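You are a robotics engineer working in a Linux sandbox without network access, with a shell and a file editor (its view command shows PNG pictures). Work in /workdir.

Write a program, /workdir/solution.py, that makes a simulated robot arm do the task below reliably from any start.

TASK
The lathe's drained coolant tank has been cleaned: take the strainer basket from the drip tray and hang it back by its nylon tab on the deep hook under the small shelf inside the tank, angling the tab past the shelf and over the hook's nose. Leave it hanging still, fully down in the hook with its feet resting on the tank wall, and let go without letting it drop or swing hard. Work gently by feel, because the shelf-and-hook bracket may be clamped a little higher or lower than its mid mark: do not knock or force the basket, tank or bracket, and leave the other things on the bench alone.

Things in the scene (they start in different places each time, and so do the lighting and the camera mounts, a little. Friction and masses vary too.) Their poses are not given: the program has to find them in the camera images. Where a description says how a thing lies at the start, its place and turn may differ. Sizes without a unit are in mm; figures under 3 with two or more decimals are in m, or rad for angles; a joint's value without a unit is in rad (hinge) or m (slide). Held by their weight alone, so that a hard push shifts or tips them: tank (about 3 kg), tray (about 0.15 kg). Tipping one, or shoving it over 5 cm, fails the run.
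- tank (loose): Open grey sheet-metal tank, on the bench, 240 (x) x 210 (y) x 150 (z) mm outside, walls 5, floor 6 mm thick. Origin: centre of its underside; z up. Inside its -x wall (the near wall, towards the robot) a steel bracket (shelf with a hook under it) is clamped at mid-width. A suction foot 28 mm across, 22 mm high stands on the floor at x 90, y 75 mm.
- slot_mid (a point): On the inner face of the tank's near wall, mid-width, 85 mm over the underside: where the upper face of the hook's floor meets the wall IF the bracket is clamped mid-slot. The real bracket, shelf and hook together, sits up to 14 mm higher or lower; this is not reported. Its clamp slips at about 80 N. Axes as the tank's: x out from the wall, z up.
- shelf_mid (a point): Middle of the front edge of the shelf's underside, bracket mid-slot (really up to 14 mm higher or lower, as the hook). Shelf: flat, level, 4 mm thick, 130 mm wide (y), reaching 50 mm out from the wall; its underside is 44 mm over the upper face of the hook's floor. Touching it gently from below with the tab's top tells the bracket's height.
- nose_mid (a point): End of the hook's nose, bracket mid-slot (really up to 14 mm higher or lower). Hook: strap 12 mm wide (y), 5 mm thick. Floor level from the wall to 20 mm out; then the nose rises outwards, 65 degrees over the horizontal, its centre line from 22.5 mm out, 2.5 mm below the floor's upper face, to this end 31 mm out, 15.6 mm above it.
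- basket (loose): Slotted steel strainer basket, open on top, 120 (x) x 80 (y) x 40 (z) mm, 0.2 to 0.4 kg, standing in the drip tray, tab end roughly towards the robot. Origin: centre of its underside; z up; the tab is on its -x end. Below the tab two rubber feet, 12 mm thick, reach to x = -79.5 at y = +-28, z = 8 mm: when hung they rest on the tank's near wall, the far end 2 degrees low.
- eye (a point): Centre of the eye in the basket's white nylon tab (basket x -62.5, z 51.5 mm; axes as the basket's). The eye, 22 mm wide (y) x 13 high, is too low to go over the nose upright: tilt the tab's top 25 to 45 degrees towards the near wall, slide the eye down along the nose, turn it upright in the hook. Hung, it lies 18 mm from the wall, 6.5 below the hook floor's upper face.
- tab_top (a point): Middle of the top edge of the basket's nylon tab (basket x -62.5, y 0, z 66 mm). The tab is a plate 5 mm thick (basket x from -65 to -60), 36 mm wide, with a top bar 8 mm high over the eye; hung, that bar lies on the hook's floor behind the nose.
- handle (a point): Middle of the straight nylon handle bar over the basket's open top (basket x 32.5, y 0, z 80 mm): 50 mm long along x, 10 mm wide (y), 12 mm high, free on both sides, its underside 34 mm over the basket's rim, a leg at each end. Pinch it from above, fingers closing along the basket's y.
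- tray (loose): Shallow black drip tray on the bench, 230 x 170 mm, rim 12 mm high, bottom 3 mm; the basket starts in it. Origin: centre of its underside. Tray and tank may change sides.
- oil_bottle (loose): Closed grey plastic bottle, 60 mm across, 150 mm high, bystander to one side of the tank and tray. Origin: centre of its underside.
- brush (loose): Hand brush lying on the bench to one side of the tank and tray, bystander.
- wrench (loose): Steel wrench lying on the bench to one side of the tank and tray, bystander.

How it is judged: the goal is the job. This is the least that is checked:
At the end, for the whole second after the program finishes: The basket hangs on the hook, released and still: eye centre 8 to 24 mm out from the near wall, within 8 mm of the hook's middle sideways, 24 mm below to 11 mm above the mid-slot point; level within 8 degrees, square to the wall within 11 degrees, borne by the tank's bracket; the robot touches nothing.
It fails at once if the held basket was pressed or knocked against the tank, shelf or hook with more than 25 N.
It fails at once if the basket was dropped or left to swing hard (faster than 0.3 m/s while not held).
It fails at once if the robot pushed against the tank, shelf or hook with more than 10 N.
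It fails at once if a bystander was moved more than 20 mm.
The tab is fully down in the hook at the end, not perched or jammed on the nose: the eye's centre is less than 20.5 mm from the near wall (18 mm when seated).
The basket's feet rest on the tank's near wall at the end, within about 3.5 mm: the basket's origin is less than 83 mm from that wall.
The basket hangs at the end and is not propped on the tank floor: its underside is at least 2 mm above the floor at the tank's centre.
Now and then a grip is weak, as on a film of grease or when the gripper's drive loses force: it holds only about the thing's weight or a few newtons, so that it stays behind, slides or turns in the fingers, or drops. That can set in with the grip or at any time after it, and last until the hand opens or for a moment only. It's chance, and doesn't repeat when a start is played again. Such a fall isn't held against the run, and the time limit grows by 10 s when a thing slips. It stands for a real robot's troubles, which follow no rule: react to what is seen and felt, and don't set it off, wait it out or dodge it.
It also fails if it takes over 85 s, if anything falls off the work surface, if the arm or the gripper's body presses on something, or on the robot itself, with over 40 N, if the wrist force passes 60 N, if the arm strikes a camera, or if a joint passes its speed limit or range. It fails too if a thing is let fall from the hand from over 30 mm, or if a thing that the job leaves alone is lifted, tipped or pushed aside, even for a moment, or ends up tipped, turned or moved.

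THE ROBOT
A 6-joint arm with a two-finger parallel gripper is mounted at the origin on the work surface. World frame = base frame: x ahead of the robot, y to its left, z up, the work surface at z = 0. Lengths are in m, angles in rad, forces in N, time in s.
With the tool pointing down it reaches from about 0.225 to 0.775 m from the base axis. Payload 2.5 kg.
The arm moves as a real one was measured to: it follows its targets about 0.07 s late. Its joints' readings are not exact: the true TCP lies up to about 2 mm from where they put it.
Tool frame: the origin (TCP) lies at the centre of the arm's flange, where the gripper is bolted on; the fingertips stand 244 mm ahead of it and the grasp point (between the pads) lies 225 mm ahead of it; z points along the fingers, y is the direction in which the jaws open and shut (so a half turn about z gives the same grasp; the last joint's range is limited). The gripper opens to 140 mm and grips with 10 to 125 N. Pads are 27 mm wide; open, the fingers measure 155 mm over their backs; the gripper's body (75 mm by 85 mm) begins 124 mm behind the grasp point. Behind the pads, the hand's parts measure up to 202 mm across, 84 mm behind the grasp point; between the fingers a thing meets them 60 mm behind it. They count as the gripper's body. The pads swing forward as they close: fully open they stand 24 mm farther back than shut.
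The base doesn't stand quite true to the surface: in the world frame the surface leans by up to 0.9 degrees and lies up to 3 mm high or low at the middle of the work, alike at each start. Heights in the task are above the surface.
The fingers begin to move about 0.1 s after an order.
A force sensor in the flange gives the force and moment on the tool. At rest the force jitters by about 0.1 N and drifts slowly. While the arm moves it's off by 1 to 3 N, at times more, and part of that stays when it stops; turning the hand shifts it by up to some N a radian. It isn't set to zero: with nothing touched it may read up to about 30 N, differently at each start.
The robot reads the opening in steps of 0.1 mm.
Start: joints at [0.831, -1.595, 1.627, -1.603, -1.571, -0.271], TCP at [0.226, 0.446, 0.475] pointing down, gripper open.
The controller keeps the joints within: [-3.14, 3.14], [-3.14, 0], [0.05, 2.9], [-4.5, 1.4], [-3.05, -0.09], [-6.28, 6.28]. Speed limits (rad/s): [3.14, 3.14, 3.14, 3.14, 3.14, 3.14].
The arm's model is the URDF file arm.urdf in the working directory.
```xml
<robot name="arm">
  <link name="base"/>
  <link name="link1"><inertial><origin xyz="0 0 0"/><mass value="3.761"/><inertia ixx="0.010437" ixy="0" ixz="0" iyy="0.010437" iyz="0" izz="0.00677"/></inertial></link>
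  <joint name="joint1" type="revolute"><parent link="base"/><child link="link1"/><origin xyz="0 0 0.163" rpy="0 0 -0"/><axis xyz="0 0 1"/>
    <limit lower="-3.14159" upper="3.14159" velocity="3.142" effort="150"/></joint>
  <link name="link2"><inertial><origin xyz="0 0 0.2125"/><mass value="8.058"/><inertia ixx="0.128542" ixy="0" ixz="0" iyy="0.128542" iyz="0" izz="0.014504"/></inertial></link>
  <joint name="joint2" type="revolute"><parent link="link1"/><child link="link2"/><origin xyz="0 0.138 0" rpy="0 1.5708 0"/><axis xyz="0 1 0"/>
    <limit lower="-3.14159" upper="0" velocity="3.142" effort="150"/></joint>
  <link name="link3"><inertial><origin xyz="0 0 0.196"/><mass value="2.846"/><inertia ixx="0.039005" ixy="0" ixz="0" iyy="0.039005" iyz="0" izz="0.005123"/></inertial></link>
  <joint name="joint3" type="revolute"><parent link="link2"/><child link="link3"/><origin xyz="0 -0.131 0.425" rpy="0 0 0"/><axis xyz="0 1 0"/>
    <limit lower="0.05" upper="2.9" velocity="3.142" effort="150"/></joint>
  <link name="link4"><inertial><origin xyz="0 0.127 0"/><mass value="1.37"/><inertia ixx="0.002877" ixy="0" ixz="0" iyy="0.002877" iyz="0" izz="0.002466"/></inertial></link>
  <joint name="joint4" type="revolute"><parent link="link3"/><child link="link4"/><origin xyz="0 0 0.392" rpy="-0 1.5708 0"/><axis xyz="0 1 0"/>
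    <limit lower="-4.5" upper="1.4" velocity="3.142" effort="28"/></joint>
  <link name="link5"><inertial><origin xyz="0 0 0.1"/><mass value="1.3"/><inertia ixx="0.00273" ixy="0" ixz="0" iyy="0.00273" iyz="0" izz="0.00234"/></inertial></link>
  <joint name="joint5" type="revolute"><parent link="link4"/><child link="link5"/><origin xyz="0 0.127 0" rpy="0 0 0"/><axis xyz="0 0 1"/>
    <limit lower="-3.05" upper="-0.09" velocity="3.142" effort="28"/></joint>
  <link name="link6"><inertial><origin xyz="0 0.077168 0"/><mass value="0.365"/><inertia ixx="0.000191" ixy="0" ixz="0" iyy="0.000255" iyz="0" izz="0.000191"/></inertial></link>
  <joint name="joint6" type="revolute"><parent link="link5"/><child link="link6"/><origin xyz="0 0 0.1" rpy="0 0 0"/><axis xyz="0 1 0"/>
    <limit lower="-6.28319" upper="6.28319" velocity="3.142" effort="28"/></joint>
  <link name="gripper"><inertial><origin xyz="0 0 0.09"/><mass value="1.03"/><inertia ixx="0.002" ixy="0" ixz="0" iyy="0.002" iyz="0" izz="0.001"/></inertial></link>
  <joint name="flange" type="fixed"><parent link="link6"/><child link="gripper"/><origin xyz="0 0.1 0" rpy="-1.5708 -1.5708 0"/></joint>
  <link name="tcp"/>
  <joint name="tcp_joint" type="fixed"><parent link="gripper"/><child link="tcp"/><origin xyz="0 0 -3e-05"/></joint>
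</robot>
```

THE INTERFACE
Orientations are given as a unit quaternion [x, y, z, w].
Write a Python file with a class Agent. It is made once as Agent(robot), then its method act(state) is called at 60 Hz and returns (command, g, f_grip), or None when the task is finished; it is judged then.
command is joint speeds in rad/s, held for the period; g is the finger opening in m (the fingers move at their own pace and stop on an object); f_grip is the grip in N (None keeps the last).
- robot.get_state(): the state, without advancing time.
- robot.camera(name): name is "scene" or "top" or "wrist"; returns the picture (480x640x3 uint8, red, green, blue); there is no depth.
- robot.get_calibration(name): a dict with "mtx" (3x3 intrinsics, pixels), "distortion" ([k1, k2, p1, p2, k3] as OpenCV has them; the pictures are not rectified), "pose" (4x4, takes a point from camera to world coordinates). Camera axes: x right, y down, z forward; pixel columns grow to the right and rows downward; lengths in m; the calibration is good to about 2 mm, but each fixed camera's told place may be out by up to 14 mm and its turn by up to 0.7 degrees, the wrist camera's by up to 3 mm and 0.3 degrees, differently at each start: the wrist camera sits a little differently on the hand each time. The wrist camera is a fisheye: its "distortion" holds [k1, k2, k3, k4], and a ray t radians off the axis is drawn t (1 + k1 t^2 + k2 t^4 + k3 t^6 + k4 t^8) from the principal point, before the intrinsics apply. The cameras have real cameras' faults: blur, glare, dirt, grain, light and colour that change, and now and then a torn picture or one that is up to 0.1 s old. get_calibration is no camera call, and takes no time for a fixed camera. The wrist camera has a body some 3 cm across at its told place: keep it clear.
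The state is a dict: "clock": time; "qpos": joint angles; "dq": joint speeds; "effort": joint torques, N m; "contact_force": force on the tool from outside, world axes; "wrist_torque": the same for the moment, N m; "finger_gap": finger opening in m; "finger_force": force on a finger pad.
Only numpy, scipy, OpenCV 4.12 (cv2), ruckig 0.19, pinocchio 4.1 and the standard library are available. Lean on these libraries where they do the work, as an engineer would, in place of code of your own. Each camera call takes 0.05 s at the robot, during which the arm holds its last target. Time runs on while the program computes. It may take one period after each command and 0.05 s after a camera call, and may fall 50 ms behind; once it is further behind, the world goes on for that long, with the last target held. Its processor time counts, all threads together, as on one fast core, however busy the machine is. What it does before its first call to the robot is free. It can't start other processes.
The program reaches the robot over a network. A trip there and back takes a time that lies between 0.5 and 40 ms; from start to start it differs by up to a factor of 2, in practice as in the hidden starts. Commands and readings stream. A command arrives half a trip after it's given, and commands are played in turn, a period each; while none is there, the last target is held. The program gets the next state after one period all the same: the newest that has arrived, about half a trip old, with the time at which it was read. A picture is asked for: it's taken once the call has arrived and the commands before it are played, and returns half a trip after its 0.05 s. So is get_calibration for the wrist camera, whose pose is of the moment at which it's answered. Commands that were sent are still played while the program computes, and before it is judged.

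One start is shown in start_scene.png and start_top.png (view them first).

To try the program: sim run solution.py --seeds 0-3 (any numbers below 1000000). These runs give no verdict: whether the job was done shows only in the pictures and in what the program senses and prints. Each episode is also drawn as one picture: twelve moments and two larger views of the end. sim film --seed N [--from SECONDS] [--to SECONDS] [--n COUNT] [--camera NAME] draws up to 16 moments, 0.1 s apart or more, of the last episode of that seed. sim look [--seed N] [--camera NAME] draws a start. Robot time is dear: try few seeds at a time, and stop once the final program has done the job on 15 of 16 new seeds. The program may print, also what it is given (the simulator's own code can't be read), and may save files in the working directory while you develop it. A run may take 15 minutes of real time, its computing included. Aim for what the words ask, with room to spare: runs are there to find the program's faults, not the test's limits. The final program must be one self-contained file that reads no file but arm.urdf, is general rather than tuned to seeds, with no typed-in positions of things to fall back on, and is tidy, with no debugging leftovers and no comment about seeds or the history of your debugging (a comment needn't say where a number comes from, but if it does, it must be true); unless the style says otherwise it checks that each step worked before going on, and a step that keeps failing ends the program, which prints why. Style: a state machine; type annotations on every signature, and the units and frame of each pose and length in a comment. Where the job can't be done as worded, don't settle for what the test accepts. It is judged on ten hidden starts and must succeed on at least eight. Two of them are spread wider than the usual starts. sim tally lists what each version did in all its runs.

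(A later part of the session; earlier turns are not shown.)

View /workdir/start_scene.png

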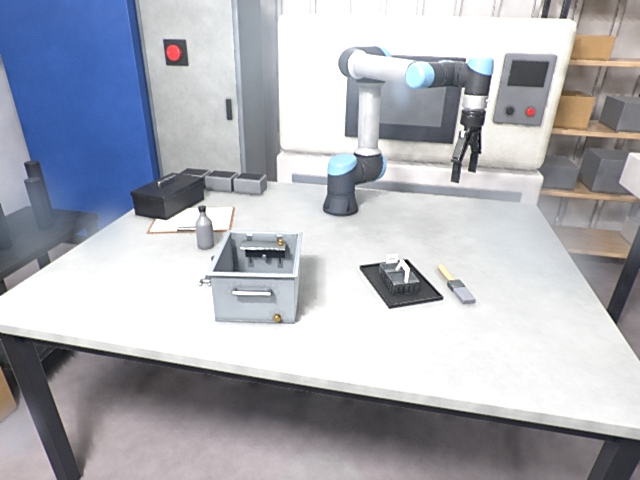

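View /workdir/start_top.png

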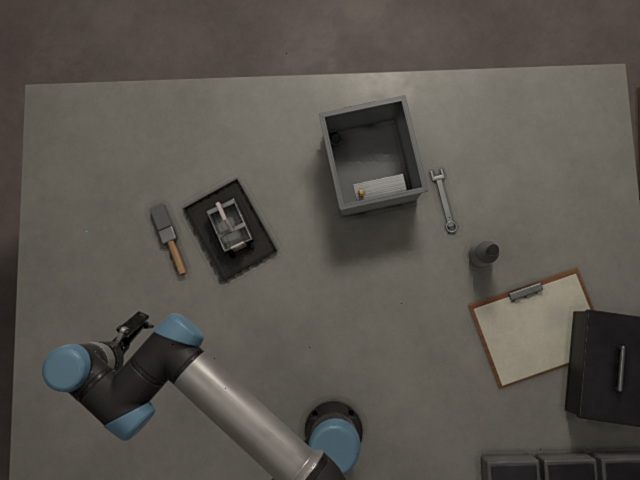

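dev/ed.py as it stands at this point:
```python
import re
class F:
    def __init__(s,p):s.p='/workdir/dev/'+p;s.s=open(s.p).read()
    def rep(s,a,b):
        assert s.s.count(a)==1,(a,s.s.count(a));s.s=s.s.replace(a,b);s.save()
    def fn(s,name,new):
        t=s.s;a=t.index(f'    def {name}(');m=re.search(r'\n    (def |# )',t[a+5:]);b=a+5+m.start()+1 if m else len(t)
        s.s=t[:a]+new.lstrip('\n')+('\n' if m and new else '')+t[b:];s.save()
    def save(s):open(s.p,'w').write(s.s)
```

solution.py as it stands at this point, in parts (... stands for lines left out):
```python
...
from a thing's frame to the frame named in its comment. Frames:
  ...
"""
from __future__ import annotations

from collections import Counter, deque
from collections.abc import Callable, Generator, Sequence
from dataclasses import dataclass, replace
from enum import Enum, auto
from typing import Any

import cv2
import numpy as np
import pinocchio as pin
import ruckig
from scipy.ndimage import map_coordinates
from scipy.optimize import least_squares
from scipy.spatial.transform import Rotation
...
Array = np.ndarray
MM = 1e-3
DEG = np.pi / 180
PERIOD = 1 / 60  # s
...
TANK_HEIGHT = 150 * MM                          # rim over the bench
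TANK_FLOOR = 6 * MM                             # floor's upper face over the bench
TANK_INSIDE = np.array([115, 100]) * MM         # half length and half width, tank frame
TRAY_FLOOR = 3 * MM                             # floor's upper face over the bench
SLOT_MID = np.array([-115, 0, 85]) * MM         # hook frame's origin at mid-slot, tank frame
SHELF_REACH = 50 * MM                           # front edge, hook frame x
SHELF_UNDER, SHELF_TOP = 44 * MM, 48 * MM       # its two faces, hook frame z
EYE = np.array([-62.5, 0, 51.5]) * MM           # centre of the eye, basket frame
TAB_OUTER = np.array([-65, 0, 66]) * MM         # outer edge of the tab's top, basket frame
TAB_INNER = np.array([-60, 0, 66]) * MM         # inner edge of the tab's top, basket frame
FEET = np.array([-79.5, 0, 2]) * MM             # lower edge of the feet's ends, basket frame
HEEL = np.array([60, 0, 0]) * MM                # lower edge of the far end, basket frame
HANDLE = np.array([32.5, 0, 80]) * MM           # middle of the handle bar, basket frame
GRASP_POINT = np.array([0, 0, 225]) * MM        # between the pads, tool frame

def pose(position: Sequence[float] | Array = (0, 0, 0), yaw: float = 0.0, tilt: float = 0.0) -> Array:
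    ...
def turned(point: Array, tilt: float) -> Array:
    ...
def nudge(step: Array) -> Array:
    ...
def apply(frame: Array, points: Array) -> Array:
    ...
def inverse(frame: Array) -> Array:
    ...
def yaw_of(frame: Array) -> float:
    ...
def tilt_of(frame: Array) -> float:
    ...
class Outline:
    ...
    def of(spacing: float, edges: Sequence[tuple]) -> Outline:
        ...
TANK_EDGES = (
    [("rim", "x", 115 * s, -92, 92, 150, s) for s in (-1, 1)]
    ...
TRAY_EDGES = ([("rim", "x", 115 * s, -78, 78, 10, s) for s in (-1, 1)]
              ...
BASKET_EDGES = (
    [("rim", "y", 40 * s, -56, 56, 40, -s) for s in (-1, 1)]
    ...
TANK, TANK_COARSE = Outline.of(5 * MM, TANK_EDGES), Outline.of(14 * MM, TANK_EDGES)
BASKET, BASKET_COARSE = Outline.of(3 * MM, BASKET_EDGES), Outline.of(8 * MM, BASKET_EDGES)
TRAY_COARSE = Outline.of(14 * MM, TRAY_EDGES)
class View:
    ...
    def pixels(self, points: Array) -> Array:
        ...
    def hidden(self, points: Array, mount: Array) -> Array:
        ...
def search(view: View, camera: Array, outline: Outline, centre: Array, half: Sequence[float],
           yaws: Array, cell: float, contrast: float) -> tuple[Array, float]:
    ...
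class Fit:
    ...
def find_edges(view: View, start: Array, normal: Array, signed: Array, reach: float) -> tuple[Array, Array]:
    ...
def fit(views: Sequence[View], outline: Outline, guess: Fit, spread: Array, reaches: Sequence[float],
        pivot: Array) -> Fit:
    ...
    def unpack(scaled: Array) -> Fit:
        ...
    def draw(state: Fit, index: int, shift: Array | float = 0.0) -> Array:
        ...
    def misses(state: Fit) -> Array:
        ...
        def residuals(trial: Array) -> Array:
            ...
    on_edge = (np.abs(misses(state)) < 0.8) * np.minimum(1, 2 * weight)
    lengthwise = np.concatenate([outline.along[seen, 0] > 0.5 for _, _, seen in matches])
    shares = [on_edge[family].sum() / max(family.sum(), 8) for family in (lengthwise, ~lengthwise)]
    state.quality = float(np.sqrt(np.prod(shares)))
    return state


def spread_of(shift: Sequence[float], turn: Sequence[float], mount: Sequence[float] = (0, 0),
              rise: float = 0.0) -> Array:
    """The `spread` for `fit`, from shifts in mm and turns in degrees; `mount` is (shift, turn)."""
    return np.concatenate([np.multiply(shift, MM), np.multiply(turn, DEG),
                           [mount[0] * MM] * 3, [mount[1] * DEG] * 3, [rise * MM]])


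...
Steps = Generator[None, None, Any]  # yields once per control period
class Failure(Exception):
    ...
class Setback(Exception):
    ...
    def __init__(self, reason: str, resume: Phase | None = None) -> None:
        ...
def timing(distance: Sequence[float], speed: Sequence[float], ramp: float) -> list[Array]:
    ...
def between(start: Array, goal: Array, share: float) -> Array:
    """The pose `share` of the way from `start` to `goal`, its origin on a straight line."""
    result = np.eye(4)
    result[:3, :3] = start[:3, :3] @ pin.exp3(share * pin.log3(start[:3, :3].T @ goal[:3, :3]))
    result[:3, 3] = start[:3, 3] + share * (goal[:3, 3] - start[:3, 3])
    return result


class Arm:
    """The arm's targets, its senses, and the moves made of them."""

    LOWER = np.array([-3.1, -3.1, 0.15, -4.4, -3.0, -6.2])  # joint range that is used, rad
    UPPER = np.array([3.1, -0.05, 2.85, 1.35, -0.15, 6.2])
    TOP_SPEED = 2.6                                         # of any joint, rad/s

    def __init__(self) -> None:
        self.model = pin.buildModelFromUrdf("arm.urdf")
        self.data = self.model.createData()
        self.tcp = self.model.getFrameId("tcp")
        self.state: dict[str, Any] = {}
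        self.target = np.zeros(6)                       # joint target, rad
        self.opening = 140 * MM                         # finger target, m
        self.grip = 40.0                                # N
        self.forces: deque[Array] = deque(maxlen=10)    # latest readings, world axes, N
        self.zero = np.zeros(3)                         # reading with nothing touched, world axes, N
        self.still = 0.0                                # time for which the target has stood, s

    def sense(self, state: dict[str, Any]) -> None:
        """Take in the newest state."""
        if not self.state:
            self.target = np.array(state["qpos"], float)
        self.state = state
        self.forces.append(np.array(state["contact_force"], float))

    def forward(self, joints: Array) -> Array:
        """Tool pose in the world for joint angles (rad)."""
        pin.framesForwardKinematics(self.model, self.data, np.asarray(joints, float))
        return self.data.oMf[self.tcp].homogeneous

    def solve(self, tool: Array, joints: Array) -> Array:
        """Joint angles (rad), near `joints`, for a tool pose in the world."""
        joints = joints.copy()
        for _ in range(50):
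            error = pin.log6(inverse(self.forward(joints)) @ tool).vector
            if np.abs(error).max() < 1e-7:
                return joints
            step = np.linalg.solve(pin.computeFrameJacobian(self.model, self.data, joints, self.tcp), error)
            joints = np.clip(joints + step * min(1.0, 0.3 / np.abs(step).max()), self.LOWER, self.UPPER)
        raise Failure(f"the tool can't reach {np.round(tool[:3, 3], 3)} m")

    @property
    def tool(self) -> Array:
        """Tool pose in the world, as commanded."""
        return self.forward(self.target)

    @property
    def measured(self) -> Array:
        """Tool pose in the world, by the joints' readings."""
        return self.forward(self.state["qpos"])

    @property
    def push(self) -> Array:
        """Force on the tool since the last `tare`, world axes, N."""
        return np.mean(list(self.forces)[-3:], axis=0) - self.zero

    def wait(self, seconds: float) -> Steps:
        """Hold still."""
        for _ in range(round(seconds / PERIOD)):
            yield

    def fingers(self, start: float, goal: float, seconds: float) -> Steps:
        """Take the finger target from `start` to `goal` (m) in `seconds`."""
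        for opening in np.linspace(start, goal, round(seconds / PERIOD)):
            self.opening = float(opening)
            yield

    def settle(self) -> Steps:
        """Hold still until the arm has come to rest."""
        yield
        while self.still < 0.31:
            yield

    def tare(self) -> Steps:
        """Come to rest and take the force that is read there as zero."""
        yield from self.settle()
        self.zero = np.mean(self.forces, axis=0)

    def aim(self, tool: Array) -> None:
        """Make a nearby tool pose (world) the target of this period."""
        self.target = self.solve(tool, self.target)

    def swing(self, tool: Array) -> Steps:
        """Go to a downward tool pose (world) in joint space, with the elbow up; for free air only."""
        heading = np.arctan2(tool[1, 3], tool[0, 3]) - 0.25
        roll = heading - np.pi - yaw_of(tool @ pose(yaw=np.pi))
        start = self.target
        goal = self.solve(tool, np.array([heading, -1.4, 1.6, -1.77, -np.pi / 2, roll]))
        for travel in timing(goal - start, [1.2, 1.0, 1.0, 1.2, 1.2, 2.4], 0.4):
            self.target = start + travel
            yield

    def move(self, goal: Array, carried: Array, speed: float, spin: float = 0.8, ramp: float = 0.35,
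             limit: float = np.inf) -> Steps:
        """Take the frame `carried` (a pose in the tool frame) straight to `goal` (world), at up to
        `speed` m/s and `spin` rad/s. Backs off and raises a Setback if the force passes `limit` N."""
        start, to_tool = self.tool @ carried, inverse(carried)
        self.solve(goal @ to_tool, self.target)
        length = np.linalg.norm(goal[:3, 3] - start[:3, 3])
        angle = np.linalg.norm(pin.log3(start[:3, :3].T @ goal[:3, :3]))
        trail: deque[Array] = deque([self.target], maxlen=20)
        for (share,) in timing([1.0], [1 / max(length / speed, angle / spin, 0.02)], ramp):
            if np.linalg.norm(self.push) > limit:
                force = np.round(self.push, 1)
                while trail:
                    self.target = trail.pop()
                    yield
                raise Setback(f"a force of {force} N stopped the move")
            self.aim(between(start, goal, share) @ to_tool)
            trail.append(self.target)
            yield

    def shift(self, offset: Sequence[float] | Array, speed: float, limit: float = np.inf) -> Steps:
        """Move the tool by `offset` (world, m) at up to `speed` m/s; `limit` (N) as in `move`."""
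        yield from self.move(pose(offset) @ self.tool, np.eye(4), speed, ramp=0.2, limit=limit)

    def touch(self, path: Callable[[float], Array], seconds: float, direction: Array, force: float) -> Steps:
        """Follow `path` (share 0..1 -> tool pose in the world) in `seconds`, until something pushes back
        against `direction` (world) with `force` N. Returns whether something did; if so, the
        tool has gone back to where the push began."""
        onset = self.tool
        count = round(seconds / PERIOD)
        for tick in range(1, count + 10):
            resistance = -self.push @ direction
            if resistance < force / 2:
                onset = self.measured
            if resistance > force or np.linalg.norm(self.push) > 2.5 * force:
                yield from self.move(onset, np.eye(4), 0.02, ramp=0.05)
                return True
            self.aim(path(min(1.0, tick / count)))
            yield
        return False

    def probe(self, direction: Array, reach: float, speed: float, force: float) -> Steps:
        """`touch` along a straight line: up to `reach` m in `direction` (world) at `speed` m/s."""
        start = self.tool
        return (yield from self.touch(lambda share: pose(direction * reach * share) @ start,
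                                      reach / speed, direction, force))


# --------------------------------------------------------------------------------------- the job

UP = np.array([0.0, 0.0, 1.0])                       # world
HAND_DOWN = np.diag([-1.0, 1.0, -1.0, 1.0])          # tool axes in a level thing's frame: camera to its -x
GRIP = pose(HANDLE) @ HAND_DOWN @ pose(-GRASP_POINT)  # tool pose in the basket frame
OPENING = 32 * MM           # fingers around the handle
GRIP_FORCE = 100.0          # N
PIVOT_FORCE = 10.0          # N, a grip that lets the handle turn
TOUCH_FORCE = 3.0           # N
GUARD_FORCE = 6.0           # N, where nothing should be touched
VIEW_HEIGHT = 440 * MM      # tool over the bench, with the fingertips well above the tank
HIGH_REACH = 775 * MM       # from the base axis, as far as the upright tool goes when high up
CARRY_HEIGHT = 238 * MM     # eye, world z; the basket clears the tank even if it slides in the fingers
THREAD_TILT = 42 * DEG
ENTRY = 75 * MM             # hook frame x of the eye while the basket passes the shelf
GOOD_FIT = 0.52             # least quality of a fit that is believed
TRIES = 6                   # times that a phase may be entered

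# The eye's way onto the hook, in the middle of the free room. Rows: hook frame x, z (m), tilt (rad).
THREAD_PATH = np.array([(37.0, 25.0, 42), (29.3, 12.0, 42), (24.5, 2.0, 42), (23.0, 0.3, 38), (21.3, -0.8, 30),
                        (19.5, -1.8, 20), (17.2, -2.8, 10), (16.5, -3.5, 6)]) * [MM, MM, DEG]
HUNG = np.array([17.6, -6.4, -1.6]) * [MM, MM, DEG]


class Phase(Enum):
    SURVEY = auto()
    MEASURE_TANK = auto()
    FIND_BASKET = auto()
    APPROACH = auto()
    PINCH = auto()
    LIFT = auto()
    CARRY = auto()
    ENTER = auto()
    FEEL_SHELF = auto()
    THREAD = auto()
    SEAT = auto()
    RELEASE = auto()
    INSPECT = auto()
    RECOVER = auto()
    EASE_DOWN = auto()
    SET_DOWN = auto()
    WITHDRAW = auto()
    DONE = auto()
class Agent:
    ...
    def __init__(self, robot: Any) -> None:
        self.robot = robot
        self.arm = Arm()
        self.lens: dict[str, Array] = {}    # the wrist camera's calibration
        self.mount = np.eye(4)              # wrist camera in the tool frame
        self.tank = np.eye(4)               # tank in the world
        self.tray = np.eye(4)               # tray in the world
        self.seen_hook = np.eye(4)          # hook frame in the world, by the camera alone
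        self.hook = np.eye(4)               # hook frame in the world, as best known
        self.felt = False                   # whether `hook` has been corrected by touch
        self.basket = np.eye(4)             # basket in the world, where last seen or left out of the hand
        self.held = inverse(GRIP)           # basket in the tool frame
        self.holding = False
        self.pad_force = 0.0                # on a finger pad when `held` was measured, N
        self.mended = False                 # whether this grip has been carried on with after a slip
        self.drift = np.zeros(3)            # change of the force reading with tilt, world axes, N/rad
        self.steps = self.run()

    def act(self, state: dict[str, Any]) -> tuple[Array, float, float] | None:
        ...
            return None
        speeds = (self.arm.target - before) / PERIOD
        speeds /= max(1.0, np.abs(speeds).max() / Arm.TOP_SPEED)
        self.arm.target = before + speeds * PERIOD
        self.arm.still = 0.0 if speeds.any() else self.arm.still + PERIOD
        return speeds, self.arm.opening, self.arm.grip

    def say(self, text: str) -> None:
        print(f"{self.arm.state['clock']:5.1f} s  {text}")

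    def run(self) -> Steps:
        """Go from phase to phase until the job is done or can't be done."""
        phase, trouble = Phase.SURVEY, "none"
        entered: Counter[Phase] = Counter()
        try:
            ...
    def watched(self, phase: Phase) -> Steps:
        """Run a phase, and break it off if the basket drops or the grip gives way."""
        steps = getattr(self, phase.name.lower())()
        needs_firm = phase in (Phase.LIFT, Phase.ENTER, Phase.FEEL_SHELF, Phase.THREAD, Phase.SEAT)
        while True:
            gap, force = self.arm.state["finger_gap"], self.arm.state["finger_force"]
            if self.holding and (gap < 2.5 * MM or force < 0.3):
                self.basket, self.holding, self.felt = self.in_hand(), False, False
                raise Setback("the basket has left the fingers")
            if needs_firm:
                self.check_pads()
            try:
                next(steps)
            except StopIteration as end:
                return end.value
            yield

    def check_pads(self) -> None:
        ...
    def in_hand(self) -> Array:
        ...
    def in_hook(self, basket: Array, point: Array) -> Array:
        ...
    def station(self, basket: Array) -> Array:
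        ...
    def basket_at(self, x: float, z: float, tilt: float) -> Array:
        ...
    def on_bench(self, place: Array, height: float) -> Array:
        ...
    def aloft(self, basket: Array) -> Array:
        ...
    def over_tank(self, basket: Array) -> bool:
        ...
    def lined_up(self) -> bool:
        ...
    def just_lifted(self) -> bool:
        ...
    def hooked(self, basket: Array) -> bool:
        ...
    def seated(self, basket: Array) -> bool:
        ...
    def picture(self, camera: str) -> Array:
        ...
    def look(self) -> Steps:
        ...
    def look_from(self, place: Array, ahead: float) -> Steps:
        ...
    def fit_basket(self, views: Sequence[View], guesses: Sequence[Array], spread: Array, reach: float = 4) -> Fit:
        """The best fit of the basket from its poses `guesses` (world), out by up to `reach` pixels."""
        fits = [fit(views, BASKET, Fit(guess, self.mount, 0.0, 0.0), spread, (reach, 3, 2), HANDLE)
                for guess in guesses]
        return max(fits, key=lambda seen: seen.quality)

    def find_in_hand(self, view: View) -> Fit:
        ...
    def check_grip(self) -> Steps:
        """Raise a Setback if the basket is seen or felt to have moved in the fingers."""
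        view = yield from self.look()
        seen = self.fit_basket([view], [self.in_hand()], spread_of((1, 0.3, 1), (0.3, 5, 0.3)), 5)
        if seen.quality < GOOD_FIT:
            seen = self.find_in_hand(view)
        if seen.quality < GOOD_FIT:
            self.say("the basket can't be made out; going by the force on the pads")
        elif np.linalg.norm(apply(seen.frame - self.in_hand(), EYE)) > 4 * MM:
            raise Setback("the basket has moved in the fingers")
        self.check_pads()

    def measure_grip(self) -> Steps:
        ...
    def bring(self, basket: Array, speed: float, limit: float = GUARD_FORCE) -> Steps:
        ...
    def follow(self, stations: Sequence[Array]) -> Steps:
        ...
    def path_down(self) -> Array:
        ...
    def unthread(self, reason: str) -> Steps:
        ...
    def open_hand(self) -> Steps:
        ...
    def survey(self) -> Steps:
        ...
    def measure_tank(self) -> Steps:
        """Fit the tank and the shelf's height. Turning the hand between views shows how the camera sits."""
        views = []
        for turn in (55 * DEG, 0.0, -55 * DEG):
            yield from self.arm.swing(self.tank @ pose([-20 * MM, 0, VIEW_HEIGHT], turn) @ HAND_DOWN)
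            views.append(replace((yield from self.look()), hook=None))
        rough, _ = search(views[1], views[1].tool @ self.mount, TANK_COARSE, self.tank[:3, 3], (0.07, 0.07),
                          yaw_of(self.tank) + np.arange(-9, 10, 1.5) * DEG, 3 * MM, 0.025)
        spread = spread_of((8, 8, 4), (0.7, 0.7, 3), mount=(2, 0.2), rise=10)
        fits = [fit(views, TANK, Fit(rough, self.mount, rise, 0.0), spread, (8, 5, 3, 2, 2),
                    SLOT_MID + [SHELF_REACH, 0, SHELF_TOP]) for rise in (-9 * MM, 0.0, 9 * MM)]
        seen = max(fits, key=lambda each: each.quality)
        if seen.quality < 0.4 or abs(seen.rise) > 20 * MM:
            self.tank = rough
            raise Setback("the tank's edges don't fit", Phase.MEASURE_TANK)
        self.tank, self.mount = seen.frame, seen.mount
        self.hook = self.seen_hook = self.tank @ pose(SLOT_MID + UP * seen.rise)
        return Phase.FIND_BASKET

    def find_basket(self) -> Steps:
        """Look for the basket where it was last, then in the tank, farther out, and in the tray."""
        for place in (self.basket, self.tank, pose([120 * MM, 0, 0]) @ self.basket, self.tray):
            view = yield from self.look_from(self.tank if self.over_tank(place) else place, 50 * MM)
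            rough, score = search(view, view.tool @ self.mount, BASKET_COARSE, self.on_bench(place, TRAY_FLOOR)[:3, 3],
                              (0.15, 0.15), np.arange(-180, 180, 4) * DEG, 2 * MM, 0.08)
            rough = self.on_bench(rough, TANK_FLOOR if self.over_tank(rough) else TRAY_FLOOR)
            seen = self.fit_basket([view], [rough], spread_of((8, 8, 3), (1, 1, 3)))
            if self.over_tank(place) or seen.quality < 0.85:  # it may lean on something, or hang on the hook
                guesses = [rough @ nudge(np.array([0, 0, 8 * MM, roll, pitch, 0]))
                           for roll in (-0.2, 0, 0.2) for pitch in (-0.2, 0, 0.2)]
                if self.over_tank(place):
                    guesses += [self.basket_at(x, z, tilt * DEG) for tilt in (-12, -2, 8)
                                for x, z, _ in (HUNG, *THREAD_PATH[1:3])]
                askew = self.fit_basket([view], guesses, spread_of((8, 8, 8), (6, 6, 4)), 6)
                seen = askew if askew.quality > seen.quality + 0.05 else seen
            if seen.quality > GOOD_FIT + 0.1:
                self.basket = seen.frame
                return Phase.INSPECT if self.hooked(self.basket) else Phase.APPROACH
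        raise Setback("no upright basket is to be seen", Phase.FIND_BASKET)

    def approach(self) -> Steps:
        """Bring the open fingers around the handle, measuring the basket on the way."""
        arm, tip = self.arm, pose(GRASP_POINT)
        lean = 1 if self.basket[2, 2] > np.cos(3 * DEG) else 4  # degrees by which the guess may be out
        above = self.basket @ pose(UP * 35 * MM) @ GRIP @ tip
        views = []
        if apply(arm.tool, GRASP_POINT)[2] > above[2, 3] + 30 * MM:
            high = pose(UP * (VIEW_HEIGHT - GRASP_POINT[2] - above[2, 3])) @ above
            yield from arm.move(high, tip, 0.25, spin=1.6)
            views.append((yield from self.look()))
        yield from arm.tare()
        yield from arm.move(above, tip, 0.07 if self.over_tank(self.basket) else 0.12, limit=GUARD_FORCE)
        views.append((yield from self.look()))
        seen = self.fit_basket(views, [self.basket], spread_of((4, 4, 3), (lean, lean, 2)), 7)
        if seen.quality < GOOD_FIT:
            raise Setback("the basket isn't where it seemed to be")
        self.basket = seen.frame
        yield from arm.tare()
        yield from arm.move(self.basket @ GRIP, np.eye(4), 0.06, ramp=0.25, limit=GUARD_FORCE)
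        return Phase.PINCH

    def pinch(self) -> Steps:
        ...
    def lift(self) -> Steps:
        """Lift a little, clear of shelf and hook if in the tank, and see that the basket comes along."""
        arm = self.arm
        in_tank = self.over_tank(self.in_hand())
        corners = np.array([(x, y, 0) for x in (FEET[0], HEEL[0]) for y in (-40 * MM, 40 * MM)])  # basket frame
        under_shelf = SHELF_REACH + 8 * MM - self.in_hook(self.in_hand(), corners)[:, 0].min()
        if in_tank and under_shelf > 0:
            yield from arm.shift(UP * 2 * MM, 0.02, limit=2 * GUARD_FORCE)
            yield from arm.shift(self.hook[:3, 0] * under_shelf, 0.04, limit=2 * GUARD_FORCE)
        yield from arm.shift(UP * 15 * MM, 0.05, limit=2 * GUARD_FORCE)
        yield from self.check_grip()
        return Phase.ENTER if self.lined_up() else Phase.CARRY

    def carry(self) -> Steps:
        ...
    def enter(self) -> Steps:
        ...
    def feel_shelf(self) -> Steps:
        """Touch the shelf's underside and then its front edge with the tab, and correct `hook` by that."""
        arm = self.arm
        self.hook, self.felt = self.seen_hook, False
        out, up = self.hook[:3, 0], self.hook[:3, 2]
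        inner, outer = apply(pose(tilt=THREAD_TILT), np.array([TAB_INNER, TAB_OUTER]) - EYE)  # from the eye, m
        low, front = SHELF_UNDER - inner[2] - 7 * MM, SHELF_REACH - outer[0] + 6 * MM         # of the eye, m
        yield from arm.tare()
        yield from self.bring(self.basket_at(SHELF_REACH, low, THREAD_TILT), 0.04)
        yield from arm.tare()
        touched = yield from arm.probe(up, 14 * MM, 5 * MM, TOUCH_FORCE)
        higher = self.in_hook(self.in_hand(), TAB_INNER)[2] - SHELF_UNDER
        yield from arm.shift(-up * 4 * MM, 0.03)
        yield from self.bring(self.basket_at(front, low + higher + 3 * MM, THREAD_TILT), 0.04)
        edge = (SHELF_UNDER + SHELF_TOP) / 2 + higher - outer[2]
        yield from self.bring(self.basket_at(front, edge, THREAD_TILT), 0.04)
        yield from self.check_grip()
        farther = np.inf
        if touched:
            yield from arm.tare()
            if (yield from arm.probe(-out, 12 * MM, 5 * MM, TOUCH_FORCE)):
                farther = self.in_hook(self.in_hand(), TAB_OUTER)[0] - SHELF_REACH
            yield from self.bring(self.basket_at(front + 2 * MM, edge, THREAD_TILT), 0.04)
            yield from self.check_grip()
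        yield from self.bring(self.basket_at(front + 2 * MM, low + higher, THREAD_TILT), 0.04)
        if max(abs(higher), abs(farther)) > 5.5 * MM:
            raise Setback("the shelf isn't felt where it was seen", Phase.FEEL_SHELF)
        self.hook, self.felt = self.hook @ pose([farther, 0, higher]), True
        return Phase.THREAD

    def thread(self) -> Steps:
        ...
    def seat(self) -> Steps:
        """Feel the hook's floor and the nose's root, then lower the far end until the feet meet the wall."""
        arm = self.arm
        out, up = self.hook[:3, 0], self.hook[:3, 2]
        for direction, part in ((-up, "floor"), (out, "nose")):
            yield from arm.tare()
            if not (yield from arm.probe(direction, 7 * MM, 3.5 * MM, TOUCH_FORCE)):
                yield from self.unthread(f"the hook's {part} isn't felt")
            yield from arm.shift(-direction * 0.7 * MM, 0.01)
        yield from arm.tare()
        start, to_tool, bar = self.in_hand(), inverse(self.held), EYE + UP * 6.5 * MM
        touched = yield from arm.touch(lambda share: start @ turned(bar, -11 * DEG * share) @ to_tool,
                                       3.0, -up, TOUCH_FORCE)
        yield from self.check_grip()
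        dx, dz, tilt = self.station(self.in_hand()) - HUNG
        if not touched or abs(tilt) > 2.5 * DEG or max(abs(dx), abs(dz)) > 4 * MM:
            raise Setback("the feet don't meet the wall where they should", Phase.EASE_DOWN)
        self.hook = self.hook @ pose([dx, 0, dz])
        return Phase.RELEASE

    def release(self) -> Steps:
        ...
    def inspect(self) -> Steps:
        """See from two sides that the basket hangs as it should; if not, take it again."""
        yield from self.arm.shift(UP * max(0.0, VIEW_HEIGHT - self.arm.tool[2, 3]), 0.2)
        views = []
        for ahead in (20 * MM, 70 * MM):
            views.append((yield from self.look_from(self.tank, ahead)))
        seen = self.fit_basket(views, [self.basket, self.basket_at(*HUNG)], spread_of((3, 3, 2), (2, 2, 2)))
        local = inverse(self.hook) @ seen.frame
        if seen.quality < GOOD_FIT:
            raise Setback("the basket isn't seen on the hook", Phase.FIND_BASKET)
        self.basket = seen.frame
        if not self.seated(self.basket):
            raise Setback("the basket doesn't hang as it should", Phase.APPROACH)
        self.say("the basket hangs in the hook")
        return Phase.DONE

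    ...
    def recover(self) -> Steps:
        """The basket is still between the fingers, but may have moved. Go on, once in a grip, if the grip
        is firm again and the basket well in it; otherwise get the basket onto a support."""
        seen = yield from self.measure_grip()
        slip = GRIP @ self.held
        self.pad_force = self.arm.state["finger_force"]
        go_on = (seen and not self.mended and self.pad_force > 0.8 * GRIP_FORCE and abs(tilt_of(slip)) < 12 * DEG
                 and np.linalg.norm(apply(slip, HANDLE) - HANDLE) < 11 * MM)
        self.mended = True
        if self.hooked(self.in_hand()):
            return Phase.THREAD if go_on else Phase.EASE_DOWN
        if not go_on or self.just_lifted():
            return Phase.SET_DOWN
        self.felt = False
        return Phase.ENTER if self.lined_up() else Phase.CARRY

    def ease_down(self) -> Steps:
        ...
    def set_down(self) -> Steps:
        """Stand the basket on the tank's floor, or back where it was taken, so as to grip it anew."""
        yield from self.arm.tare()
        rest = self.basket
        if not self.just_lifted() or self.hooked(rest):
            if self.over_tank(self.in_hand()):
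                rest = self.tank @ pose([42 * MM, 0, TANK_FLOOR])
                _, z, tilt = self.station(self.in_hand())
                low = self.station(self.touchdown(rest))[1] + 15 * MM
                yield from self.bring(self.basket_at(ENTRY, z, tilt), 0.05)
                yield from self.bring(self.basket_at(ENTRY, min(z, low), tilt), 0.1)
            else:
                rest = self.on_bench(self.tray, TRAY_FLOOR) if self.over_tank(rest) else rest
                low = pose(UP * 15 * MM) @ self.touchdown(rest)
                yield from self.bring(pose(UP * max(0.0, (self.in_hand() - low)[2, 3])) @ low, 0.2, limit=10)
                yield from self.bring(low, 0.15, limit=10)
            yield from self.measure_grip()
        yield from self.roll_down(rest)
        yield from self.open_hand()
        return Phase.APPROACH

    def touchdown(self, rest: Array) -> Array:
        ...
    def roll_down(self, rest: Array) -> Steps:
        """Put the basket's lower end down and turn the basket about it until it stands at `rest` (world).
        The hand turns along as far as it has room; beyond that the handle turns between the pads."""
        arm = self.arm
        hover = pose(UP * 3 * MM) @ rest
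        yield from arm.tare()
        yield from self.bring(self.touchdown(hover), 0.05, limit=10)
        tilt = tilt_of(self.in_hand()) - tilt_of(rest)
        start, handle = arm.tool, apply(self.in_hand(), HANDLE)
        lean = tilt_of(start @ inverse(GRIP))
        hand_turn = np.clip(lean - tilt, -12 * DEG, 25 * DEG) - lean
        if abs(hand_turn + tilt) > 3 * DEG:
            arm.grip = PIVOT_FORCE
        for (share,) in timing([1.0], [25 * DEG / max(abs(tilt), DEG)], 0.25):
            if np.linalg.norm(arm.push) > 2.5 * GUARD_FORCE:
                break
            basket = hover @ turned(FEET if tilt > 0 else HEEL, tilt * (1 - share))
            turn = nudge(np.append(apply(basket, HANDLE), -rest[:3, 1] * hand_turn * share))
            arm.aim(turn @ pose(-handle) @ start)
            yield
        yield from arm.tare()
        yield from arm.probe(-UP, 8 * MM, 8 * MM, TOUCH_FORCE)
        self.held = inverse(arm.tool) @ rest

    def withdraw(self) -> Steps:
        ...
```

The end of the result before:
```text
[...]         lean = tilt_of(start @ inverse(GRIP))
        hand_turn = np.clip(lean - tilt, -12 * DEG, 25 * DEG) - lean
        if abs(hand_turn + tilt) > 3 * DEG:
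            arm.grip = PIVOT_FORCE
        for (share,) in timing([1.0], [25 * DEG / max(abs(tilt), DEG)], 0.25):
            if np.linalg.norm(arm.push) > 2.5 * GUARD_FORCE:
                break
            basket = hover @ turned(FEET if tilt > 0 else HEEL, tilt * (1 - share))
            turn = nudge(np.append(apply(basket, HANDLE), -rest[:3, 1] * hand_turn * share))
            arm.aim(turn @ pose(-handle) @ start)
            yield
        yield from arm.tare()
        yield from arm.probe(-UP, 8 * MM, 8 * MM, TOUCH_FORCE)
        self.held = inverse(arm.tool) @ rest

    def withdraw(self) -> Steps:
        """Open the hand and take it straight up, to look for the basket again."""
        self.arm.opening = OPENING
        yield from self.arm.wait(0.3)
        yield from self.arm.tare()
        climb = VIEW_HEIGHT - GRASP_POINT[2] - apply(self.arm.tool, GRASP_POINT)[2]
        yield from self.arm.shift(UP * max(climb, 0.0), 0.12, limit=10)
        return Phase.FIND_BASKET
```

```bash
cd /workdir; python - <<'E'
import sys;sys.path.insert(0,'dev')
from ed import F
c=F('../solution.py')
c.rep('''        self.still = 0.0                                # time for which the target has stood, s
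''','''        self.still = 0.0                                # time for which the target has stood, s
        self.slack = 0.0                                # time for which the pads have felt nothing, s
''')
c.rep('''        self.state = state
''','''        self.state = state
        self.slack = self.slack + PERIOD if state["finger_force"] < 0.3 else 0.0
''')
c.rep('''            gap, force = self.arm.state["finger_gap"], self.arm.state["finger_force"]
            if self.holding and (gap < 2.5 * MM or force < 0.3):''','''            if self.holding and (self.arm.state["finger_gap"] < 2.5 * MM or self.arm.slack > 0.25):''')
c.rep('''    CARRY = auto()
''','''    HOIST = auto()
    CARRY = auto()
''')
c.rep('(Phase.LIFT, Phase.ENTER,','(Phase.LIFT, Phase.HOIST, Phase.ENTER,')
c.s=c.s.replace('else Phase.CARRY','else Phase.HOIST')
c.fn('carry','''
    def hoist(self) -> Steps:
        """Take the basket up above the tank's rim."""
        yield from self.arm.tare()
        yield from self.bring(self.aloft(self.in_hand()), 0.1 if self.over_tank(self.in_hand()) else 0.25, limit=10)
        yield from self.check_grip()
        return Phase.CARRY

    def carry(self) -> Steps:
        """Take the basket over the tank. A fading grip doesn't stop this move, so as not to halt over the wall."""
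        yield from self.bring(self.aloft(self.basket_at(ENTRY, 0.0, 0.0)), 0.3, limit=np.inf)
        yield from self.check_grip()
        return Phase.ENTER
''')
c.rep('''            rough, score = search(view, view.tool @ self.mount, BASKET_COARSE, self.on_bench(place, TRAY_FLOOR)[:3, 3],
''','''            rough, _ = search(view, view.tool @ self.mount, BASKET_COARSE, self.on_bench(place, TRAY_FLOOR)[:3, 3],
''')
c.rep('''        local = inverse(self.hook) @ seen.frame
        if seen.quality''','''        if seen.quality''')
c.rep('''        self.say("the basket hangs in the hook")''','''        x, y, z = self.in_hook(self.basket, EYE) / MM
        self.say(f"the basket hangs in the hook: eye at x {x:.1f}, y {y:.1f}, z {z:.1f} mm in the hook frame, "
                 f"origin {self.in_hook(self.basket, np.zeros(3))[0] / MM:.1f} mm from the wall")''')
c.rep('key=lambda seen: seen.quality','key=attrgetter("quality")');c.rep('key=lambda each: each.quality','key=attrgetter("quality")')
c.rep('from typing import Any','from operator import attrgetter\nfrom typing import Any')
c.rep('''        return (yield from self.touch(lambda share: pose(direction * reach * share) @ start,
                                      reach / speed, direction, force))''','''
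        def line(share: float) -> Array:
            return pose(direction * reach * share) @ start

        return (yield from self.touch(line, reach / speed, direction, force))''')
c.rep('''        start, to_tool, bar = self.in_hand(), inverse(self.held), EYE + UP * 6.5 * MM
        touched = yield from arm.touch(lambda share: start @ turned(bar, -11 * DEG * share) @ to_tool,
                                       3.0, -up, TOUCH_FORCE)
''','''        start = self.in_hand()

        def about_bar(share: float) -> Array:
            return start @ turned(BAR, -11 * DEG * share) @ inverse(self.held)

        touched = yield from arm.touch(about_bar, 3.0, -up, TOUCH_FORCE)
''')
c.rep('''TAB_OUTER = ''','''BAR = np.array([-62.5, 0, 58]) * MM             # underside of the bar over the eye, basket frame
TAB_OUTER = ''')
c.rep('''    def say(self, text: str) -> None:
''','''    def say(self, text: str) -> None:
        """Print a line with the time."""
''')
c.rep('''class Phase(Enum):
''','''class Phase(Enum):
    """The states; each is run by the Agent's method of the same name."""
''')
c.rep('''UP = np.array([0.0, 0.0, 1.0])                       # world
HAND_DOWN = np.diag([-1.0, 1.0, -1.0, 1.0])          # tool''','''UP = np.array([0.0, 0.0, 1.0])                        # along z
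HAND_DOWN = np.diag([-1.0, 1.0, -1.0, 1.0])           # tool''')
c.rep('THREAD_TILT = 42 * DEG\n','THREAD_TILT = 42 * DEG      # of the basket, far end up, while the eye goes along the nose\n')
c.rep('''* [MM, MM, DEG]
HUNG = np.array([17.6, -6.4, -1.6]) * [MM, MM, DEG]''','''* [MM, MM, DEG]
HUNG = np.array([17.6, -6.4, -1.6]) * [MM, MM, DEG]  # the same, when the feet just meet the wall''')
c.rep("# tool over the bench, with the fingertips well above the tank","# tool, world z; the fingertips are well above the tank")
c.rep('''        self.holding = False
        self.pad''','''        self.holding = False                # whether the hand has the basket
        self.pad''')
c.rep('''        start, handle = arm.tool, apply(self.in_hand(), HANDLE)
''','''        start, handle = arm.tool, apply(self.in_hand(), HANDLE)  # world, m
''')
c.rep('''        above = self.basket @ pose(UP * 35 * MM) @ GRIP @ tip
''','''        above = self.basket @ pose(UP * 35 * MM) @ GRIP @ tip   # grasp point over the handle, world
''')
c.rep('''        slip = GRIP @ self.held
''','''        slip = GRIP @ self.held  # the basket as it is, in its frame as it should be
''')
c.rep("higher = self.in_hook(self.in_hand(), TAB_INNER)[2] - SHELF_UNDER","higher = self.in_hook(self.in_hand(), TAB_INNER)[2] - SHELF_UNDER  # shelf felt less shelf seen, m")
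c.rep("- outer[2]\n","- outer[2]  # hook frame z of the eye, m\n")
c.rep("# of the eye, m","# eye, hook frame, m")
c.rep("rest = self.basket\n","rest = self.basket  # where it is to stand, world\n")
c.rep('''    def behind''' if 0 else '''def spread_of(''','''def spread_of(''')
E
awk 'length>120{print FNR}' solution.py; python -m pyflakes solution.py 2>/dev/null; python -c "import solution; solution.Agent(None)"; sim run solution.py --seeds 200-203 | grep -Ev "s  [A-Z_]+$"
```

```text
seed 200: ran (47.07 s, 0.38 s of it while the program computed)
  peaks (forces smoothed over 0.04 s; joint_speed as a share of its limit): {'wrist_N': 5.61, 'joint_speed': 0.76}
  printed:
     45.7 s  the basket hangs in the hook: eye at x 18.2, y -0.9, z -6.4 mm in the hook frame, origin 79.9 mm from the wall
seed 201: ran (46.37 s, 0.39 s of it while the program computed)
  peaks (forces smoothed over 0.04 s; joint_speed as a share of its limit): {'wrist_N': 6.35, 'joint_speed': 0.76}
  printed:
     45.0 s  the basket hangs in the hook: eye at x 18.1, y -0.3, z -8.1 mm in the hook frame, origin 80.1 mm from the wall
seed 202: ran (47.23 s, 0.39 s of it while the program computed)
  peaks (forces smoothed over 0.04 s; joint_speed as a share of its limit): {'wrist_N': 6.4, 'joint_speed': 0.76}
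  printed:
     45.8 s  the basket hangs in the hook: eye at x 18.1, y -0.5, z -9.0 mm in the hook frame, origin 79.9 mm from the wall
seed 203: ran (46.69 s, 0.38 s of it while the program computed)
  peaks (forces smoothed over 0.04 s; joint_speed as a share of its limit): {'wrist_N': 5.98, 'joint_speed': 0.75}
  printed:
     45.3 s  the basket hangs in the hook: eye at x 18.4, y -1.0, z -6.9 mm in the hook frame, origin 80.4 mm from the wall
seed 200 drawn, picture: /workdir/pics/film_32_200.png
seed 201 drawn, picture: /workdir/pics/film_32_201.png
seed 202 drawn, picture: /workdir/pics/film_32_202.png
seed 203 drawn, picture: /workdir/pics/film_32_203.png
4 run
```

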